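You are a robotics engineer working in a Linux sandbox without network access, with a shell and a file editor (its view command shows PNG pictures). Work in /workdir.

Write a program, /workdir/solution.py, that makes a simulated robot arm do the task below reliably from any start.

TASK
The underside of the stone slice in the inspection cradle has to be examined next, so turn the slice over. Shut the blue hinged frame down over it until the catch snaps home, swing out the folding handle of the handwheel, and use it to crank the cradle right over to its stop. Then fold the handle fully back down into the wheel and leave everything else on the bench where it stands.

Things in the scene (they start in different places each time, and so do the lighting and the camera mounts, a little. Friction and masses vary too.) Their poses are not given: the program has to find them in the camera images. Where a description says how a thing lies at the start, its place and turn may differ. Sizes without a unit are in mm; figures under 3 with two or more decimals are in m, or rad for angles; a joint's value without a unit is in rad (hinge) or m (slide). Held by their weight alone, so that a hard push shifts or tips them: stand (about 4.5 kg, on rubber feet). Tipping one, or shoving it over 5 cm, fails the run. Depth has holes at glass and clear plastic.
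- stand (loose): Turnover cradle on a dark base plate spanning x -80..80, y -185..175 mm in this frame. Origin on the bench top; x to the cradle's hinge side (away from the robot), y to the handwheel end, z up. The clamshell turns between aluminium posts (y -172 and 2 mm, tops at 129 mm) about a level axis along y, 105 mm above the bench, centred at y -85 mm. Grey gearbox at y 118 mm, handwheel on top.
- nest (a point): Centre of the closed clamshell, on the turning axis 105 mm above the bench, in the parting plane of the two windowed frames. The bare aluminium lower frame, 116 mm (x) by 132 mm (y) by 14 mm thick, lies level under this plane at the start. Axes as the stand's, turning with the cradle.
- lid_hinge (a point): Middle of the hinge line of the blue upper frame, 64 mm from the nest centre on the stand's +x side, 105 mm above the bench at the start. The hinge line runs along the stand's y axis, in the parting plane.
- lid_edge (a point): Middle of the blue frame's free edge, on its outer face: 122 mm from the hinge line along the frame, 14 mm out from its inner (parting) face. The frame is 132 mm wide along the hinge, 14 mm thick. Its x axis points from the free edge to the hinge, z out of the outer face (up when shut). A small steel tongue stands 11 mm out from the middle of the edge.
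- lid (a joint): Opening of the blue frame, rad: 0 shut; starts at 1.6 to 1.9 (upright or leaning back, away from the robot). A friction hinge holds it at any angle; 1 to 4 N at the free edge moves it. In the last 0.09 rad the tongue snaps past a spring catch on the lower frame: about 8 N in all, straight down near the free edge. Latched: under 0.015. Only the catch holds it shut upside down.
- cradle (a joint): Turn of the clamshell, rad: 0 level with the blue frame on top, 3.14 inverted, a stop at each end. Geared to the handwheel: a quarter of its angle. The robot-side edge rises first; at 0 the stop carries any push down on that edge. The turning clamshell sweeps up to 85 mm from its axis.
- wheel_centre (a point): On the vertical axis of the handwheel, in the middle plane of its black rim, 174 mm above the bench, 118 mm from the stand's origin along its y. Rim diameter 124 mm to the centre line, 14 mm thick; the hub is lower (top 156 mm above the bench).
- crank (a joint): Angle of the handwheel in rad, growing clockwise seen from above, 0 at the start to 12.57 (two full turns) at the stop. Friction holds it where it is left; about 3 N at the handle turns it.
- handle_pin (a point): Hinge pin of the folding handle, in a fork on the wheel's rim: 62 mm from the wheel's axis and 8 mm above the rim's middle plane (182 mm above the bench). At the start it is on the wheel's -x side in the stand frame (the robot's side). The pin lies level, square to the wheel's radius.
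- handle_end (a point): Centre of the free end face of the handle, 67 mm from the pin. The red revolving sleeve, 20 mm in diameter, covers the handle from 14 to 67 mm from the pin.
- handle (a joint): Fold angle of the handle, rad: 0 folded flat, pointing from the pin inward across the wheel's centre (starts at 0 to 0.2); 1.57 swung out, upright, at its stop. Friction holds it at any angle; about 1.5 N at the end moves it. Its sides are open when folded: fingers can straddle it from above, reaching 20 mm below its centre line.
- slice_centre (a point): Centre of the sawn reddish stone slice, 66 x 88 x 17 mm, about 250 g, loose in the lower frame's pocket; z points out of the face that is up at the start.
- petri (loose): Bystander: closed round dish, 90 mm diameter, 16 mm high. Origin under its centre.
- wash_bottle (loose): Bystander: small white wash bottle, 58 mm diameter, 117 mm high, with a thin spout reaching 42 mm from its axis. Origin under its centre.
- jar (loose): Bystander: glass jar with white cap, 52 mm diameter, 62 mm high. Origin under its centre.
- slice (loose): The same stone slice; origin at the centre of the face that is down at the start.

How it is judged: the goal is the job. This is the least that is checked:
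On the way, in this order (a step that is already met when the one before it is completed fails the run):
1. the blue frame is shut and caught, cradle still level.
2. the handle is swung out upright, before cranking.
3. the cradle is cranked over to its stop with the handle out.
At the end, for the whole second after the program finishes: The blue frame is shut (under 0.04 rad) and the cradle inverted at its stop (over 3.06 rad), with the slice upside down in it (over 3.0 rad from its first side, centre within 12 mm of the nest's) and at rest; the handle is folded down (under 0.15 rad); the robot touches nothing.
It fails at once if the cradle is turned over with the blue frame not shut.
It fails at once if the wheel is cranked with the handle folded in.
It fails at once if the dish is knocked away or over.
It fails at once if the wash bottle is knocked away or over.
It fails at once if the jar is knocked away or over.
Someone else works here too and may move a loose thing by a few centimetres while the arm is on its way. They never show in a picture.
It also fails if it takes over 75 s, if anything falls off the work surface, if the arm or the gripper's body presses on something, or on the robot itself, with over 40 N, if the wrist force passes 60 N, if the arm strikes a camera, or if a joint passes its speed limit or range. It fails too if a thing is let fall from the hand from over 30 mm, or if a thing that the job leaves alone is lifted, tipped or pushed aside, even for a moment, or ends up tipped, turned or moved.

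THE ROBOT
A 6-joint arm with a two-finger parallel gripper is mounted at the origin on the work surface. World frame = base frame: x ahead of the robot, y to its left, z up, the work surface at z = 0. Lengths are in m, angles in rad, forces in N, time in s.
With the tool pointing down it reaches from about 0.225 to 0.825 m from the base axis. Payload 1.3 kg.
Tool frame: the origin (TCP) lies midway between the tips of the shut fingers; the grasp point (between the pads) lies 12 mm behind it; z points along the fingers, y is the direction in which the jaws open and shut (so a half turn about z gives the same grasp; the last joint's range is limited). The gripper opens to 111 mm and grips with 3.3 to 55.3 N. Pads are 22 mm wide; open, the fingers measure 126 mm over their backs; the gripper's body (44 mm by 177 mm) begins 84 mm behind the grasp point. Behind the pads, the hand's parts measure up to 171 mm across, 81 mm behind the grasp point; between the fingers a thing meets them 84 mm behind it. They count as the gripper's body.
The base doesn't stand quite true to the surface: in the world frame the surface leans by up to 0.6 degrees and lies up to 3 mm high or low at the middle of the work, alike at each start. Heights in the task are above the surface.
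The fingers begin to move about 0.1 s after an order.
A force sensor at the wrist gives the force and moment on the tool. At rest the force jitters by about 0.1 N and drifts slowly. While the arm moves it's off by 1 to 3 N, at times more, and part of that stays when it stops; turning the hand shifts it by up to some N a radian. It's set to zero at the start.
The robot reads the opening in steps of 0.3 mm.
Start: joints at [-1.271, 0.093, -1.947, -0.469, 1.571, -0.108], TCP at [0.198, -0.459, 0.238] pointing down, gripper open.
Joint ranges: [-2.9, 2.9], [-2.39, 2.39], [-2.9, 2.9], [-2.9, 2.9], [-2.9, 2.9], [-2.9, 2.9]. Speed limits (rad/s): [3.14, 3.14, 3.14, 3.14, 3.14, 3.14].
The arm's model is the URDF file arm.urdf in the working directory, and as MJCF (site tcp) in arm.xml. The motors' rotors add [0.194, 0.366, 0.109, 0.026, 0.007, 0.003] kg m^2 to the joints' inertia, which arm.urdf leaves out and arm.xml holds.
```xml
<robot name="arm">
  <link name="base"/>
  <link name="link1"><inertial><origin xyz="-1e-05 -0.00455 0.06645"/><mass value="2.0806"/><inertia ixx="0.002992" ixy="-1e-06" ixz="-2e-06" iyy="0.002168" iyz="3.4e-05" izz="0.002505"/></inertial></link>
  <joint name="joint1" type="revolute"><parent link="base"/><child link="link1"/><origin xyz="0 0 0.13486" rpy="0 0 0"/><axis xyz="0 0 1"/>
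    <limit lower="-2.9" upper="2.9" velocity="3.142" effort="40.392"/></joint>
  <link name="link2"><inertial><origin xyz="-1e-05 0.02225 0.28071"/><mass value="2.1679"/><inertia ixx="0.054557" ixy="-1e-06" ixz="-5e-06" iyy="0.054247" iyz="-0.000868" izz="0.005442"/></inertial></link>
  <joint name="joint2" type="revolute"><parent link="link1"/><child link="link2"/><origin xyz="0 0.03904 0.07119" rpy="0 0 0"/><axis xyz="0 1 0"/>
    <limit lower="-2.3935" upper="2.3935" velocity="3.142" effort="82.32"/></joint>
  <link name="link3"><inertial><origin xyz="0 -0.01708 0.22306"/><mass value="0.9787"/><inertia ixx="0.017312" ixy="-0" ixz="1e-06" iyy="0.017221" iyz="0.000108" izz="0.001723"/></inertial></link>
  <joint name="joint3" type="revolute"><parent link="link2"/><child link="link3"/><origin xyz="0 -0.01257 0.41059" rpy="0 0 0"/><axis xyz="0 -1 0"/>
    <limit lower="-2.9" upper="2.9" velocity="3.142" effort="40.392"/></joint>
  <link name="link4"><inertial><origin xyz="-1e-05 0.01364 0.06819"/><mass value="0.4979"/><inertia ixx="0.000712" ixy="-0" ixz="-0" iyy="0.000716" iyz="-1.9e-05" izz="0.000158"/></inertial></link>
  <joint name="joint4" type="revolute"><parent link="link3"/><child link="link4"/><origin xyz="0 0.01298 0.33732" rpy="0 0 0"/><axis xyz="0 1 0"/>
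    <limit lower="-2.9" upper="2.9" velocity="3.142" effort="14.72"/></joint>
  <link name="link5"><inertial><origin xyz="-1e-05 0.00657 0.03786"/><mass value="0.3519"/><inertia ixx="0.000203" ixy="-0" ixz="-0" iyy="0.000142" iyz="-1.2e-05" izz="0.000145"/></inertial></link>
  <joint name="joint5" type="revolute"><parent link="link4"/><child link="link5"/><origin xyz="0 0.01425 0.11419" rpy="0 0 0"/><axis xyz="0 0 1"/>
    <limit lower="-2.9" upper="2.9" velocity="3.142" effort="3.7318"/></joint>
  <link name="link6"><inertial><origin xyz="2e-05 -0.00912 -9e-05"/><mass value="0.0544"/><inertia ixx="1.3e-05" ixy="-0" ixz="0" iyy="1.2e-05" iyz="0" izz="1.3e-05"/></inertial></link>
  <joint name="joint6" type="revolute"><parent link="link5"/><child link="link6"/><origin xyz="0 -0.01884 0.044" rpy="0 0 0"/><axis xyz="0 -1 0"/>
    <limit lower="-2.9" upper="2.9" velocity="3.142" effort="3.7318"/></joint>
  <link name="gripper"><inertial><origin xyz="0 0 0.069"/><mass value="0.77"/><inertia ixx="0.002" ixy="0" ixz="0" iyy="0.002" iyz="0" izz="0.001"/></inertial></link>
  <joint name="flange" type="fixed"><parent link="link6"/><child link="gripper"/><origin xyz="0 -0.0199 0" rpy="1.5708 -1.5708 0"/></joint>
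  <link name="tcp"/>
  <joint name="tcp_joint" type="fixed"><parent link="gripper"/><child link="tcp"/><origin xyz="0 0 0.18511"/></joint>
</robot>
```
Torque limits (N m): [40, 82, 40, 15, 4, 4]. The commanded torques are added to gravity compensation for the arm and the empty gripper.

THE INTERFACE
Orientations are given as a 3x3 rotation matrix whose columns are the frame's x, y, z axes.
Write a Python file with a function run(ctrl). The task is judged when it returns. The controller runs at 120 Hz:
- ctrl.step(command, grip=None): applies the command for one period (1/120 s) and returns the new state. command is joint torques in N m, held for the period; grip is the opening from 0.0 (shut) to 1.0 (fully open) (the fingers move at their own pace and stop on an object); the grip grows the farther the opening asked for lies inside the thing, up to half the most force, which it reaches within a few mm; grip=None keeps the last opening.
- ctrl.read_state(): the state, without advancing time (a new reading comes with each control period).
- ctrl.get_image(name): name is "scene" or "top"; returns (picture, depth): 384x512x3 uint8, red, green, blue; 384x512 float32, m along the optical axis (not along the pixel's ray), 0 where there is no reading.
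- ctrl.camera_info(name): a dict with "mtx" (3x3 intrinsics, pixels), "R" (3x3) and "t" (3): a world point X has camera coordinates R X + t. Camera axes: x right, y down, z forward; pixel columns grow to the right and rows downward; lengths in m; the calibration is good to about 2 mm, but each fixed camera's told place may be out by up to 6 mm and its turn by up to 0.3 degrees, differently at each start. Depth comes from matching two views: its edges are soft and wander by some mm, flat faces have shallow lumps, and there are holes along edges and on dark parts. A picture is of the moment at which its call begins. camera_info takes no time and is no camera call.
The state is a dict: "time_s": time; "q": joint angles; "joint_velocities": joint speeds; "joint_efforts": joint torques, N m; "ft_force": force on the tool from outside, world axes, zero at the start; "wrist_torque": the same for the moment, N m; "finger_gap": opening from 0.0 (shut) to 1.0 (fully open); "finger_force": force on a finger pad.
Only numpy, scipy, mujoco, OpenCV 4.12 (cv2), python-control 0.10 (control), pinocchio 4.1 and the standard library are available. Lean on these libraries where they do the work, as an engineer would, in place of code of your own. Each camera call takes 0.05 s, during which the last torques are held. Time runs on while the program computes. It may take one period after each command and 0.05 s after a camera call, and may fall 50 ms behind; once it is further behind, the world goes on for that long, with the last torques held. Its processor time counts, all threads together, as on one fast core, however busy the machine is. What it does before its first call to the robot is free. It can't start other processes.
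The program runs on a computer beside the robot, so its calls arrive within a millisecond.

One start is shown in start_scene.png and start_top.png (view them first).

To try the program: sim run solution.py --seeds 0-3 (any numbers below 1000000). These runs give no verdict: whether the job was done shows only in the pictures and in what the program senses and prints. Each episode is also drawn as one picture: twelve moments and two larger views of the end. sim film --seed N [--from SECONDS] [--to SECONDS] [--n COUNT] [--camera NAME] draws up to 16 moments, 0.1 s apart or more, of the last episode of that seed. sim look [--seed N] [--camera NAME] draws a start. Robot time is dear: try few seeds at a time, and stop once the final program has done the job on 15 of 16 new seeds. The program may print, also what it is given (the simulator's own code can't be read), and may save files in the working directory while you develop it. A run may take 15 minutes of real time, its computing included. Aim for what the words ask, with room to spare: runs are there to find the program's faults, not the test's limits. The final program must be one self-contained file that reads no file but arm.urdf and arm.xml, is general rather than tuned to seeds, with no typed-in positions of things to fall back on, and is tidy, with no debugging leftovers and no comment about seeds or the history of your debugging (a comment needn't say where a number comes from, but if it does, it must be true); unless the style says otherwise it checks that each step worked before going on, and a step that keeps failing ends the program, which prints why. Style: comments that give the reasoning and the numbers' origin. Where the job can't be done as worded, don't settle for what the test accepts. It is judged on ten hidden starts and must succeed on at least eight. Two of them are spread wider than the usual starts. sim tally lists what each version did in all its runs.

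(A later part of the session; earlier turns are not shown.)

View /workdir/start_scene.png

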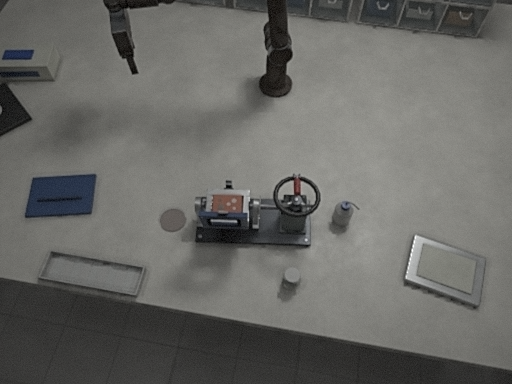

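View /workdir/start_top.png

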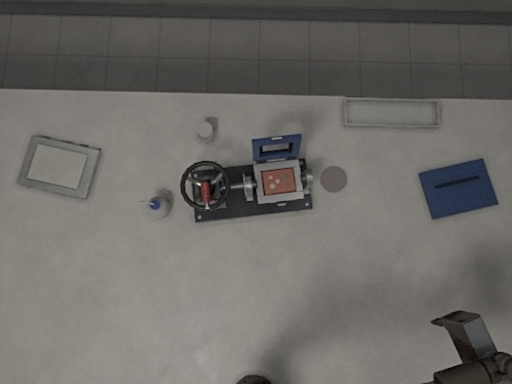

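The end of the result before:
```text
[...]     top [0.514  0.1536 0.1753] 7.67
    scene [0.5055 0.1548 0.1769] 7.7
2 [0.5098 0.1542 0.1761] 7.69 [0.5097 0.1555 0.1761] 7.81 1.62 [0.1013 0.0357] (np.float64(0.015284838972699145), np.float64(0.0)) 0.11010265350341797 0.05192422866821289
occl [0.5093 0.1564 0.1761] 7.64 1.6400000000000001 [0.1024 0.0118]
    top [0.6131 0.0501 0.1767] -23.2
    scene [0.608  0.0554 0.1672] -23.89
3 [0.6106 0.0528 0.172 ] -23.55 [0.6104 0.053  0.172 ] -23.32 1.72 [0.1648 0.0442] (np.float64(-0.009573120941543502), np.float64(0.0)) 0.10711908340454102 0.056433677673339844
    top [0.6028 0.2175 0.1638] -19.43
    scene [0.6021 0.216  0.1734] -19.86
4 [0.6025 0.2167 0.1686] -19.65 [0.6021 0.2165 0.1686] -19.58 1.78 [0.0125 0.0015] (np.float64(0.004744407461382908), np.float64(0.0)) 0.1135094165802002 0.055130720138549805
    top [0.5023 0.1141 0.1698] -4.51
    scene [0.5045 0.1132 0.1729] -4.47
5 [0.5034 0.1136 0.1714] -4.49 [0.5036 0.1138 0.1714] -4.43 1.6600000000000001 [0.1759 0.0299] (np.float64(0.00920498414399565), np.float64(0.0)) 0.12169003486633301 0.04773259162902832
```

```bash
cd /workdir; sed -i 's/Points and colours, averaged over some pictures, without the soft depth edges\./Points and their colours, averaged over some pictures against the noise./' solution.py
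cat >> solution.py <<'E'


# ---------------------------------------------------------------------------- the arm

class Arm:
    """Position servo for the TCP on top of the torque interface.

    The joints' dry friction is worth some 10 N at the tool, more than the forces this job
    needs, so a soft impedance would not follow. The arm is servoed stiffly instead, and the
    callers make it yield by moving its target according to the wrist force.
    """

    # Angles are read behind the joints' springs, so KP has to stay below their stiffness;
    # KD is about the most that the rotor inertias allow at 120 Hz.
    KP = np.array([400, 600, 450, 100, 18, 8.0])
    KD = np.array([20, 40, 15, 3, 0.7, 0.3])
    # About 85 % of the friction measured in free moves: too much would make a joint hunt.
    DRY = np.array([1.45, 5.0, 2.65, 0.85, 0.10, 0.10])
    VISCOUS = np.array([1.0, 0.8, 0.8, 0.6, 0.3, 0.3])
    TORQUE_LIMIT = np.array([40, 82, 40, 15, 4, 4.0])

    def __init__(self, ctrl):
        self.ctrl = ctrl
        self.model = mujoco.MjModel.from_xml_path(
            os.path.join(os.path.dirname(os.path.abspath(__file__)), "arm.xml"))
        self.model.opt.gravity[:] = 0    # the robot compensates gravity itself
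        self.data = mujoco.MjData(self.model)
        self.state = ctrl.read_state()
        self.q_ref, self.v_ref, self.a_ref = self.state["q"].copy(), np.zeros(6), np.zeros(6)
        self.target, self.rot, _ = self.kinematics(self.q_ref)
        self.tcp = self.target.copy()
        self.opening = FULL_OPENING
        self.filtered, self.zero = np.zeros(3), np.zeros(3)

    @property
    def force(self):
        """World force on the tool since the last tare."""
        return self.filtered - self.zero

    @property
    def gap(self):
        return self.state["finger_gap"] * FULL_OPENING

    def kinematics(self, q):
        self.data.qpos[:] = q
        mujoco.mj_kinematics(self.model, self.data)
        mujoco.mj_comPos(self.model, self.data)
        jac = np.zeros((6, 6))
        mujoco.mj_jacSite(self.model, self.data, jac[:3], jac[3:], 0)
        return self.data.site_xpos[0].copy(), self.data.site_xmat[0].reshape(3, 3).copy(), jac

    def servo(self, target):
        """One control period towards a world TCP position, at orientation self.rot."""
        self.target = np.array(target)
        # The target moves little per period, so one Newton step solves the inverse kinematics.
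        pos, rot, jac = self.kinematics(self.q_ref)
        error = np.r_[target - pos, Rotation.from_matrix(self.rot @ rot.T).as_rotvec()]
        speed = np.linalg.solve(jac.T @ jac + 1e-5 * np.eye(6), jac.T @ error) / DT
        speed /= max(1.0, np.abs(speed).max() / 2.0)    # the joints' limit is 3.14 rad/s
        self.a_ref += 0.3 * (np.clip((speed - self.v_ref) / DT, -8, 8) - self.a_ref)
        self.v_ref = speed
        lag = self.q_ref - self.state["q"]
        self.q_ref = self.q_ref + speed * DT

        self.data.qvel[:], self.data.qacc[:] = self.v_ref, self.a_ref
        mujoco.mj_comVel(self.model, self.data)
        inertial = np.zeros(6)
        mujoco.mj_rne(self.model, self.data, 1, inertial)
        torque = (inertial + self.model.dof_armature * self.a_ref
                  + self.KP * lag + self.KD * (speed - self.state["joint_velocities"])
                  + self.DRY * np.tanh((speed + 5 * lag) / 0.015) + self.VISCOUS * speed)
        self.state = self.ctrl.step(np.clip(torque, -self.TORQUE_LIMIT, self.TORQUE_LIMIT),
                                    grip=self.opening / FULL_OPENING)
        self.filtered += 0.25 * (self.state["ft_force"] - self.filtered)
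        self.tcp = self.kinematics(self.state["q"])[0]

    def hold(self, seconds):
        for _ in range(round(seconds / DT)):
            self.servo(self.target)

    def tare(self):
        """Zero the force; the sensor's offset changes with every large move."""
        readings = []
        for _ in range(18):
            self.hold(DT)
            readings.append(self.state["ft_force"])
        self.zero = np.mean(readings, axis=0)

    def follow(self, path, seconds, limit=np.inf):
        """Run along path(0..1). Returns False, stopping early, if the force passes `limit`."""
        steps = max(1, round(seconds / DT))
        for i in range(1, steps + 1):
            self.servo(path(smooth(i / steps)))
            if np.linalg.norm(self.force) > limit:
                return False
        return True

    def move(self, goal, speed=0.15, limit=np.inf):
        """Straight line at a mean speed; see follow()."""
        start = self.target
        return self.follow(lambda u: start + u * (goal - start),
                           0.3 + np.linalg.norm(goal - start) / speed, limit)

    def travel(self, goal, rot):
        """Swing about the base to a world position, turning the hand on the way."""
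        def polar(p):
            return np.array([np.hypot(p[0], p[1]), np.arctan2(p[1], p[0]), p[2]])

        start, end, rot0 = polar(self.target), polar(goal), self.rot
        turn = Rotation.from_matrix(rot @ rot0.T).as_rotvec()

        def path(u):
            self.rot = Rotation.from_rotvec(u * turn).as_matrix() @ rot0
            radius, heading, height = start + u * (end - start)
            return np.array([radius * np.cos(heading), radius * np.sin(heading), height])

        self.follow(path, 0.4 + max(np.linalg.norm(goal - self.target) / 0.35, np.linalg.norm(turn)))
        self.hold(0.2)


# ---------------------------------------------------------------------------- the job

CLEAR_HEIGHT = 0.280     # TCP height for travel: 30 mm over the upright handle, the tallest part
STRADDLE = 0.048         # opening that leaves 14 mm beside the sleeve, twice the cameras' error
GRASP_RADIUS = 0.050     # from the pin: the whole pad is on the sleeve, with 6 mm to spare
BUMP = 10.0              # about 14 N sideways at the lid's height would tip the 4.5 kg stand
MOVED = 0.006            # looks repeat to about 2 mm, so more than this is a real move
TRIES = 3


class Job:
    def __init__(self, ctrl):
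        self.arm = Arm(ctrl)
        self.eyes = Eyes(ctrl, self.arm)
        self.shut = False
        self.view = self.eyes.look(self.shut)
        self.crank = 0.0

    # Helpers, all in the stand's frame.

    @property
    def stand(self):
        return self.view.stand

    def tcp(self):
        return self.stand.into(self.arm.tcp)

    def target(self):
        return self.stand.into(self.arm.target)

    def force(self):
        return self.arm.force @ self.stand.rot

    def servo(self, point):
        self.arm.servo(self.stand.out(point))

    def move(self, point, **options):
        return self.arm.move(self.stand.out(point), **options)

    def say(self, text):
        print(f"{self.arm.state['time_s']:5.1f} s  {text}")

    def look(self):
        """Take a new look; True if the stand is still where it was."""
        old, self.view = self.stand, self.eyes.look(self.shut)
        ends = np.array([NEST, WHEEL])
        shift = np.linalg.norm((self.stand.out(ends) - old.out(ends))[:, :2], axis=1).max()
        if shift > MOVED:
            self.say(f"the stand has moved {shift * 1e3:.0f} mm")
        return shift <= MOVED

    def rise(self):
        here = self.target()
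        if here[2] < CLEAR_HEIGHT - 0.005:
            self.move(np.array([here[0], here[1], CLEAR_HEIGHT]))

    def hover(self, place):
        """Go above place(), which is worked out anew if the stand turns out to have moved."""
        self.rise()
        for _ in range(TRIES):
            # Of the two equal grasps, this one keeps the last joint near its middle.
            self.arm.travel(self.stand.out(np.r_[place()[:2], CLEAR_HEIGHT]),
                            self.stand.rot @ np.diag([1.0, -1.0, -1.0]))
            if self.look():
                self.arm.tare()
                return
        raise StepFailed("the stand keeps moving")

    def press_down(self, force, lowest):
        """Creep down until pressing with `force`. False if the height `lowest` comes first."""
        point = self.target()
        while self.force()[2] < force:
            if self.tcp()[2] < lowest or point[2] < lowest - 0.03:
                return False
            point[2] -= 0.025 * DT
            self.servo(point)
        return True

    def attempt(self, step):
        """Run a step until its own check passes."""
        for _ in range(TRIES):
            try:
                return step()
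            except StepFailed as failure:
                reason = f"{step.__name__}: {failure}"
                self.say(reason)
                self.let_go()
                self.rise()
        raise StepFailed(f"gave up after {TRIES} tries at {reason}")

    # The lid.

    def shut_lid(self):
        """Push the lid over from behind with the fingertips, then press it past the catch."""
        def fingertip(angle):
            # The tips' near corner rides on the bar along the free edge. Upright it is 24 mm
            # below that edge, against height errors; flat it is 12 mm in from it.
            along, normal = lid_axes(angle)
            radius = np.interp(angle, [0.5, UPRIGHT], [0.110, 0.098])
            return HINGE + radius * along + FRAME_THICK * normal + PAD_HALF * EX

        def start():
            angle = self.view.lid_angle()
            if angle < 1.2:    # left half shut by an earlier try: come down on its face
                return fingertip(angle + 0.25)
            along, normal = lid_axes(angle)
            edge = HINGE + LID_LENGTH * along + FRAME_THICK * normal
            return np.array([max(edge[0], HINGE[0] + FRAME_THICK) + PAD_HALF + 0.022,
                             HINGE[1], fingertip(UPRIGHT)[2] - 0.004])

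        self.arm.opening = STRADDLE    # the tips pass either side of the tongue and the catch
        self.hover(start)
        first = min(self.view.lid_angle() + 0.25, UPRIGHT)
        if not self.move(start(), speed=0.10, limit=BUMP):
            raise StepFailed("met something on the way down behind the lid")
        self.arm.hold(0.1)
        if not self.look():
            raise StepFailed("the stand moved before the push")
        last = 0.22    # 15 mm above where the tongue meets the catch
        if not (self.move(fingertip(first), speed=0.07, limit=BUMP) and self.arm.follow(
                lambda u: self.stand.out(fingertip(first + u * (last - first))), 2.6, limit=BUMP + 2)):
            raise StepFailed("the lid will not swing")
        self.move(np.r_[fingertip(0.0)[:2], self.target()[2]])
        # Over twice the catch's 8 N; straight down, it only steadies the stand.
        if not self.press_down(20.0, lowest=fingertip(0.0)[2] - 0.015):
            raise StepFailed("the fingers found no lid to press on")
        self.arm.hold(0.15)
        height_error = self.tcp()[2] - fingertip(0.0)[2]
        self.move(self.tcp() + 0.07 * EZ - 0.03 * EX)
        self.arm.hold(0.1)
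        self.shut = True
        self.look()
        slope, blue = self.view.shell_top()
        # Resting on the catch the lid would stand at 0.09 rad.
        if slope > 0.04 or blue < 0.5:
            self.shut = False
            raise StepFailed(f"the lid is not caught (slope {slope:.2f} rad)")
        # The shut lid's height is known, so the press has measured the cameras' height error.
        self.eyes.correct(height_error * EZ)
        self.view.stand = Frame(self.stand.rot, self.stand.pos + height_error * EZ)
        self.say(f"lid shut and caught (slope {slope:.3f} rad, {height_error * 1e3:+.1f} mm from where seen)")

    # The handle.

    def grasp_point(self, fold):
        """TCP position that puts the pads on the sleeve."""
        pin, axis = handle_line(fold, self.crank)
        return pin + GRASP_RADIUS * axis - GRASP_DEPTH * EZ

    def grip(self, force):
        """Close on the sleeve until the pads press with about `force`."""
        arm = self.arm
        arm.opening = min(arm.opening, 2 * SLEEVE_RADIUS + 0.003)
        while arm.gap > 2 * SLEEVE_RADIUS + 0.004 and arm.state["finger_force"] < force:
            arm.hold(DT)
        # The fingers answer 0.1 s late and the force rises within a few mm: close slowly.
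        while arm.state["finger_force"] < force:
            if arm.opening < SLEEVE_RADIUS:
                raise StepFailed("the fingers closed on nothing")
            arm.opening -= 0.005 * DT
            arm.hold(DT)
        arm.hold(0.15)
        if abs(arm.gap - 2 * SLEEVE_RADIUS) > 0.004:
            raise StepFailed(f"the fingers hold something {arm.gap * 1e3:.0f} mm thick, not the sleeve")

    def let_go(self):
        """Take the load off the wrist, then open."""
        self.arm.move(self.arm.tcp)
        self.arm.opening = STRADDLE
        self.arm.hold(0.35)

    def take_handle(self):
        """Come down astride the handle, wherever it stands, and pinch it lightly."""
        self.arm.opening = STRADDLE
        self.hover(lambda: self.grasp_point(self.view.handle_angles()[0]))
        fold = np.clip(self.view.handle_angles()[0], 0, UPRIGHT)
        if not self.move(self.grasp_point(fold), speed=0.10, limit=BUMP):
            raise StepFailed("met something on the way down to the handle")
        self.arm.hold(0.1)
        self.arm.tare()
        self.grip(4.0)
        return fold

    def swing(self, fold, goal):
        """Carry the pinched handle from `fold` to its stop at `goal`; it pivots between the pads."""
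        sense = np.sign(goal - UPRIGHT / 2)
        offset = self.target() - self.grasp_point(fold)
        rate = 0.0
        while True:
            _, axis = handle_line(fold, self.crank)
            _, ahead = handle_line(fold + sense * UPRIGHT, self.crank)
            force = self.force()
            resistance, to_go = -force @ ahead, sense * (goal - fold)
            if to_go < 0.3 and resistance > 7.0:
                return
            if to_go < -0.45:
                raise StepFailed("the handle's stop was not felt")
            if np.linalg.norm(force) > BUMP + 2:
                raise StepFailed("the handle will not swing")
            rate = min(rate + 2.0 * DT, np.interp(to_go, [0.1, 0.5], [0.3, 0.8]))
            fold += sense * rate * DT
            offset += 0.004 * DT * (beyond(force @ axis, 1.5) * axis + beyond(force[1], 1.0) * EY)
            self.servo(self.grasp_point(fold) + offset)

    def raise_handle(self):
        self.swing(self.take_handle(), UPRIGHT)
        self.say(f"stop at {np.round((self.tcp()-self.grasp_point(UPRIGHT))*1e3,1)}")
        self.let_go()
        self.look()
        fold, _ = self.view.handle_angles()
        if fold < UPRIGHT - 0.15:
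            raise StepFailed(f"the handle stands at only {fold:.2f} rad")
        self.say(f"handle upright ({fold:.2f} rad)")

    def turn_wheel(self):
        """Carry the upright handle round the wheel until the cradle's stop is felt."""
        self.move(self.grasp_point(UPRIGHT))
        self.arm.tare()
        self.grip(15.0)
        offset = np.r_[(self.tcp() - self.grasp_point(UPRIGHT))[:2], 0] * EY
        self.move(self.grasp_point(UPRIGHT) + offset)
        rate = 0.0
        while True:
            radial, ahead = outward(self.crank), outward(self.crank + UPRIGHT)
            force = self.force()
            resistance, to_go = -force @ ahead, CRANK_TRAVEL - self.crank
            if to_go < 0.3 and resistance > 9.0:
                break
            if to_go < -0.6:
                raise StepFailed("the cradle's stop was not felt")
            if np.linalg.norm(force) > BUMP + 4:
                raise StepFailed("the wheel will not turn")
            rate = min(rate + 1.5 * DT, np.interp(to_go, [0.1, 0.9], [0.3, 1.2]))
            self.crank += rate * DT
            offset += 0.002 * DT * (beyond(force @ radial + 2.0, 0.5) * radial + beyond(force[2], 2.0) * EZ)
            self.servo(self.grasp_point(UPRIGHT) + offset)
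        self.say(f"stop at {self.crank:.2f} {np.round(offset*1e3,1)} {np.round((self.tcp()-self.grasp_point(UPRIGHT))*1e3,1)}")
        self.crank = CRANK_TRAVEL
        self.let_go()
        self.look()
        self.say(f"{self.view.shell_top()} {self.view.handle_angles()}")

    def fold_handle(self):
        self.arm.tare()
        self.grip(4.0)
        self.swing(UPRIGHT, 0.0)
        self.say(f"stop at {np.round((self.tcp()-self.grasp_point(0))*1e3,1)}")
        self.let_go()
        self.rise()
        self.arm.hold(0.1)
        self.look()
        self.say(f"{self.view.shell_top()} {self.view.handle_angles()}")


def run(ctrl):
    try:
        job = Job(ctrl)
        for step in (job.shut_lid, job.raise_handle, job.turn_wheel, job.fold_handle):
            step()
    except StepFailed as failure:
        print("Stopped:", failure)
E
cat > dev/log.py <<'E'
import sys,numpy as np,pickle,importlib.util,os,time
sp=importlib.util.spec_from_file_location('sol','/workdir/solution.py'); S=importlib.util.module_from_spec(sp); sp.loader.exec_module(S)
def run(ctrl):
    log=[];views=[];J=[]
    sv=S.Arm.servo
    def servo(a,t):
        sv(a,t); s=a.state; f=J[0].stand if J and hasattr(J[0],'view') else S.Frame(np.eye(3),np.zeros(3))
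        log.append(np.r_[s['time_s'],f.into(a.target),f.into(a.tcp),a.force@f.rot,a.gap,a.opening,s['finger_force'],a.q_ref-a.v_ref*0-s['q'],s['q'],s['wrist_torque']@f.rot])
    S.Arm.servo=servo
    ji=S.Job.__init__
    def init(j,c): J.append(j); ji(j,c)
    S.Job.__init__=init
    lk=S.Eyes.look
    def look(e,*a,**k):
        v=lk(e,*a,**k); views.append((e.arm.state['time_s'],v.stand.rot,v.stand.pos,v.points.astype('f4'),v.red,v.blue)); return v
    S.Eyes.look=look
    try: S.run(ctrl)
    finally:
        n='%d_%d'%tuple(np.round(views[0][2][:2]*1e3)); print('log',n)
        for v in views: print('  look %.1f'%v[0],np.round(v[2]*1e3,1),round(np.degrees(np.arctan2(v[1][1,0],v[1][0,0])),2))
        for nm in (n,'last'): pickle.dump((np.array(log),views),open(f'/workdir/data/log_{nm}.pkl','wb'))
E
cat > dev/plot.py <<'E'
import sys,pickle,numpy as np,matplotlib.pyplot as plt
L,V=pickle.load(open(f'data/log_{sys.argv[1]}.pkl','rb'))
if len(sys.argv)>2: L=L[(L[:,0]>float(sys.argv[2]))&(L[:,0]<float(sys.argv[3]))]
else: L=L[3:]
t=L[:,0]; fig,ax=plt.subplots(5,1,figsize=(20,14),sharex=True)
ax[0].plot(t,L[:,4:7]*1e3);ax[1].plot(t,(L[:,1:4]-L[:,4:7])*1e3);ax[2].plot(t,L[:,7:10]);ax[3].plot(t,L[:,10:13]*[1e3,1e3,1]);ax[3].set_ylim(0,52);ax[4].plot(t,L[:,13:19]*1e3);ax[4].legend('123456')
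for a,n in zip(ax,['tcp','err','F','grip','qerr']):a.grid();a.set_ylabel(n)
plt.tight_layout();plt.savefig('pics/p.png',dpi=90)
E
sim run dev/log.py --seeds 0 --film; python dev/plot.py last
```

View /workdir/pics/p.png

```text
seed 0: ran (12.87 s, 0.1 s of it while the program computed)
  peaks (forces smoothed over 0.04 s; joint_speed as a share of its limit): {'wrist_N': 26.71, 'joint_speed': 0.31}
  printed:
    Stopped: the lid is not caught (slope 0.09 rad)
    log 526_37
      look 0.6 [526.1  37.4   2.7] 7.87
      look 3.9 [526.   38.7   2.7] 7.84
      look 5.5 [525.9  39.    2.7] 7.95
      look 11.6 [526.2  37.5   2.7] 7.95
seed 0 drawn, picture: /workdir/pics/film_8_0.png
1 run
```

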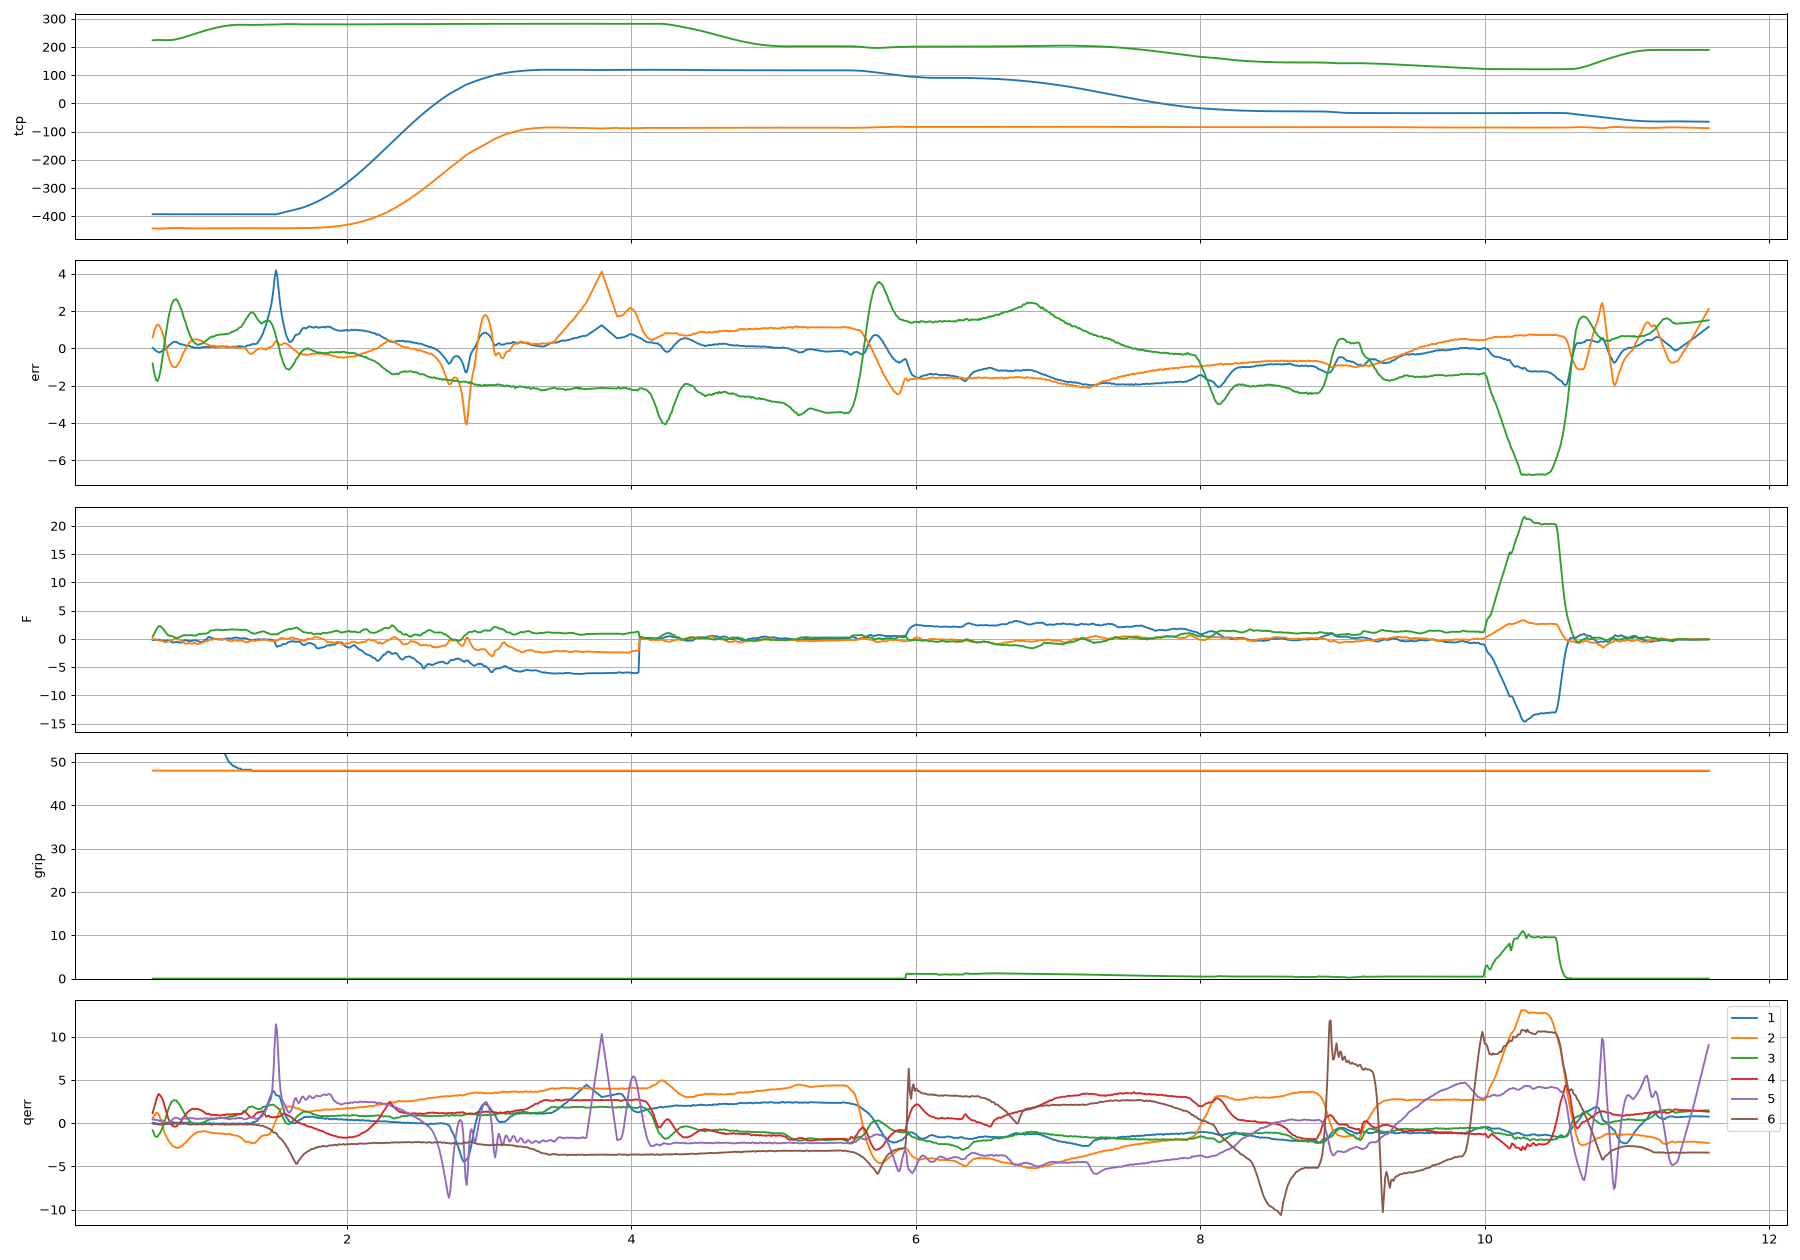

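```bash
cd /workdir; sim film --seed 0 --from 8 --to 11 --n 4; cat > dev/pc.py <<'E'
import sys,pickle,numpy as np,matplotlib.pyplot as plt
L,V=pickle.load(open(f'data/log_{sys.argv[1]}.pkl','rb'))
v=V[int(sys.argv[2])]; P=v[3]*1e3; c=np.where(v[4],'r',np.where(v[5],'b','gray'))
fig,ax=plt.subplots(2,2,figsize=(20,14));ax=ax.ravel()
m=(abs(P[:,0])<130)&(abs(P[:,1])<200)&(P[:,2]>90); ax[0].scatter(P[m,1],P[m,0],c=P[m,2],s=9,cmap='turbo',vmin=100,vmax=140)
for a,k in zip(ax[1:],[abs(P[:,1]+85)<10,abs(abs(P[:,1]+85)-25)<8,abs(P[:,1]-118)<12]):
    k=k&m; a.scatter(P[k,0],P[k,2],c=c[k],s=9)
k=(L[:,6]<.2)&(L[:,5]<0); ax[2].plot(L[k,4]*1e3,L[k,6]*1e3)
k=(L[:,6]<.26)&(L[:,5]>0); ax[3].plot(L[k,4]*1e3,L[k,6]*1e3)
for a in ax:a.set_aspect('equal');a.grid()
plt.tight_layout();plt.savefig('pics/p.png',dpi=90)
E
python dev/pc.py last 3; ls -t pics
```

View /workdir/pics/p.png

```text
picture: /workdir/pics/part_0_0.png
p.png
part_0_0.png
film_8_0.png
v10.png
film_7_0.png
v2.png
v0.png
look_2.png
look_1.png
```

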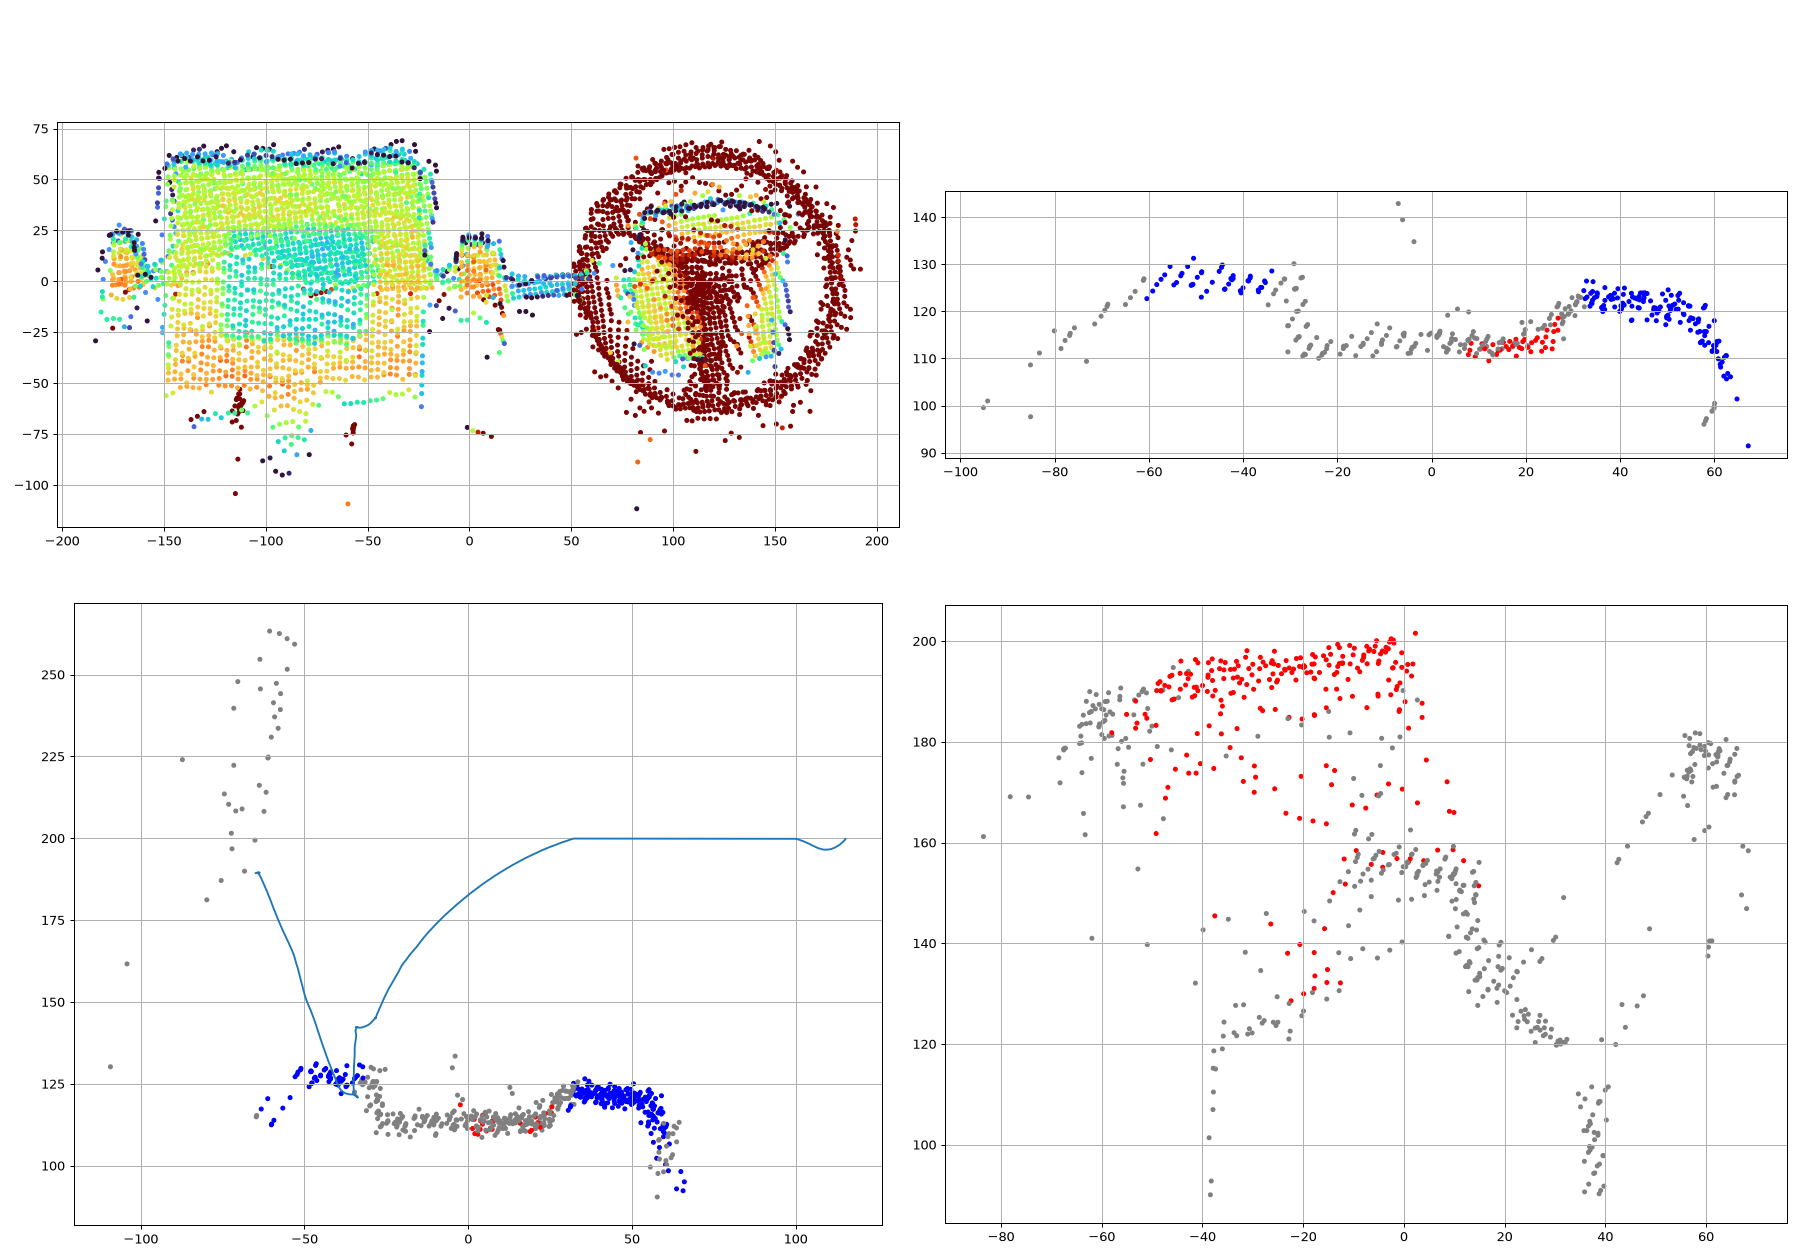

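```bash
cd /workdir; python - <<'E'
s=open('solution.py').read()
s=s.replace("""            point[2] -= 0.025 * DT
""","""            point[2] -= 0.020 * DT
            # Under load the arm flexes outwards and would drag on what it presses.
            point[:2] += 0.006 * DT * beyond(self.force()[:2], 1.0)
""")
s=s.replace("self.move(np.r_[fingertip(0.0)[:2], self.target()[2]])","self.move(np.r_[fingertip(0.0)[:2]-[0.008,0], self.target()[2]])")
s=s.replace("press_down(20.0","press_down(28.0")
open('solution.py','w').write(s)
E
sim run dev/log.py --seeds 0 --film; python dev/plot.py last 8 70
```

View /workdir/pics/p.png

```text
seed 0: ran (23.36 s, 0.1 s of it while the program computed)
  peaks (forces smoothed over 0.04 s; joint_speed as a share of its limit): {'wrist_N': 40.69, 'joint_speed': 0.43}
  printed:
     12.7 s  lid shut and caught (slope 0.009 rad, -5.9 mm from where seen)
    Stopped: the handle's stop was not felt
    log 526_37
      look 0.6 [526.1  37.4   2.7] 7.87
      look 3.9 [526.   38.7   2.7] 7.84
      look 5.5 [525.9  39.    2.7] 7.95
      look 12.7 [526.2  37.1   2.7] 8.04
      look 15.0 [526.2  36.6  -3.3] 7.81
seed 0 drawn, picture: /workdir/pics/film_9_0.png
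1 run
```

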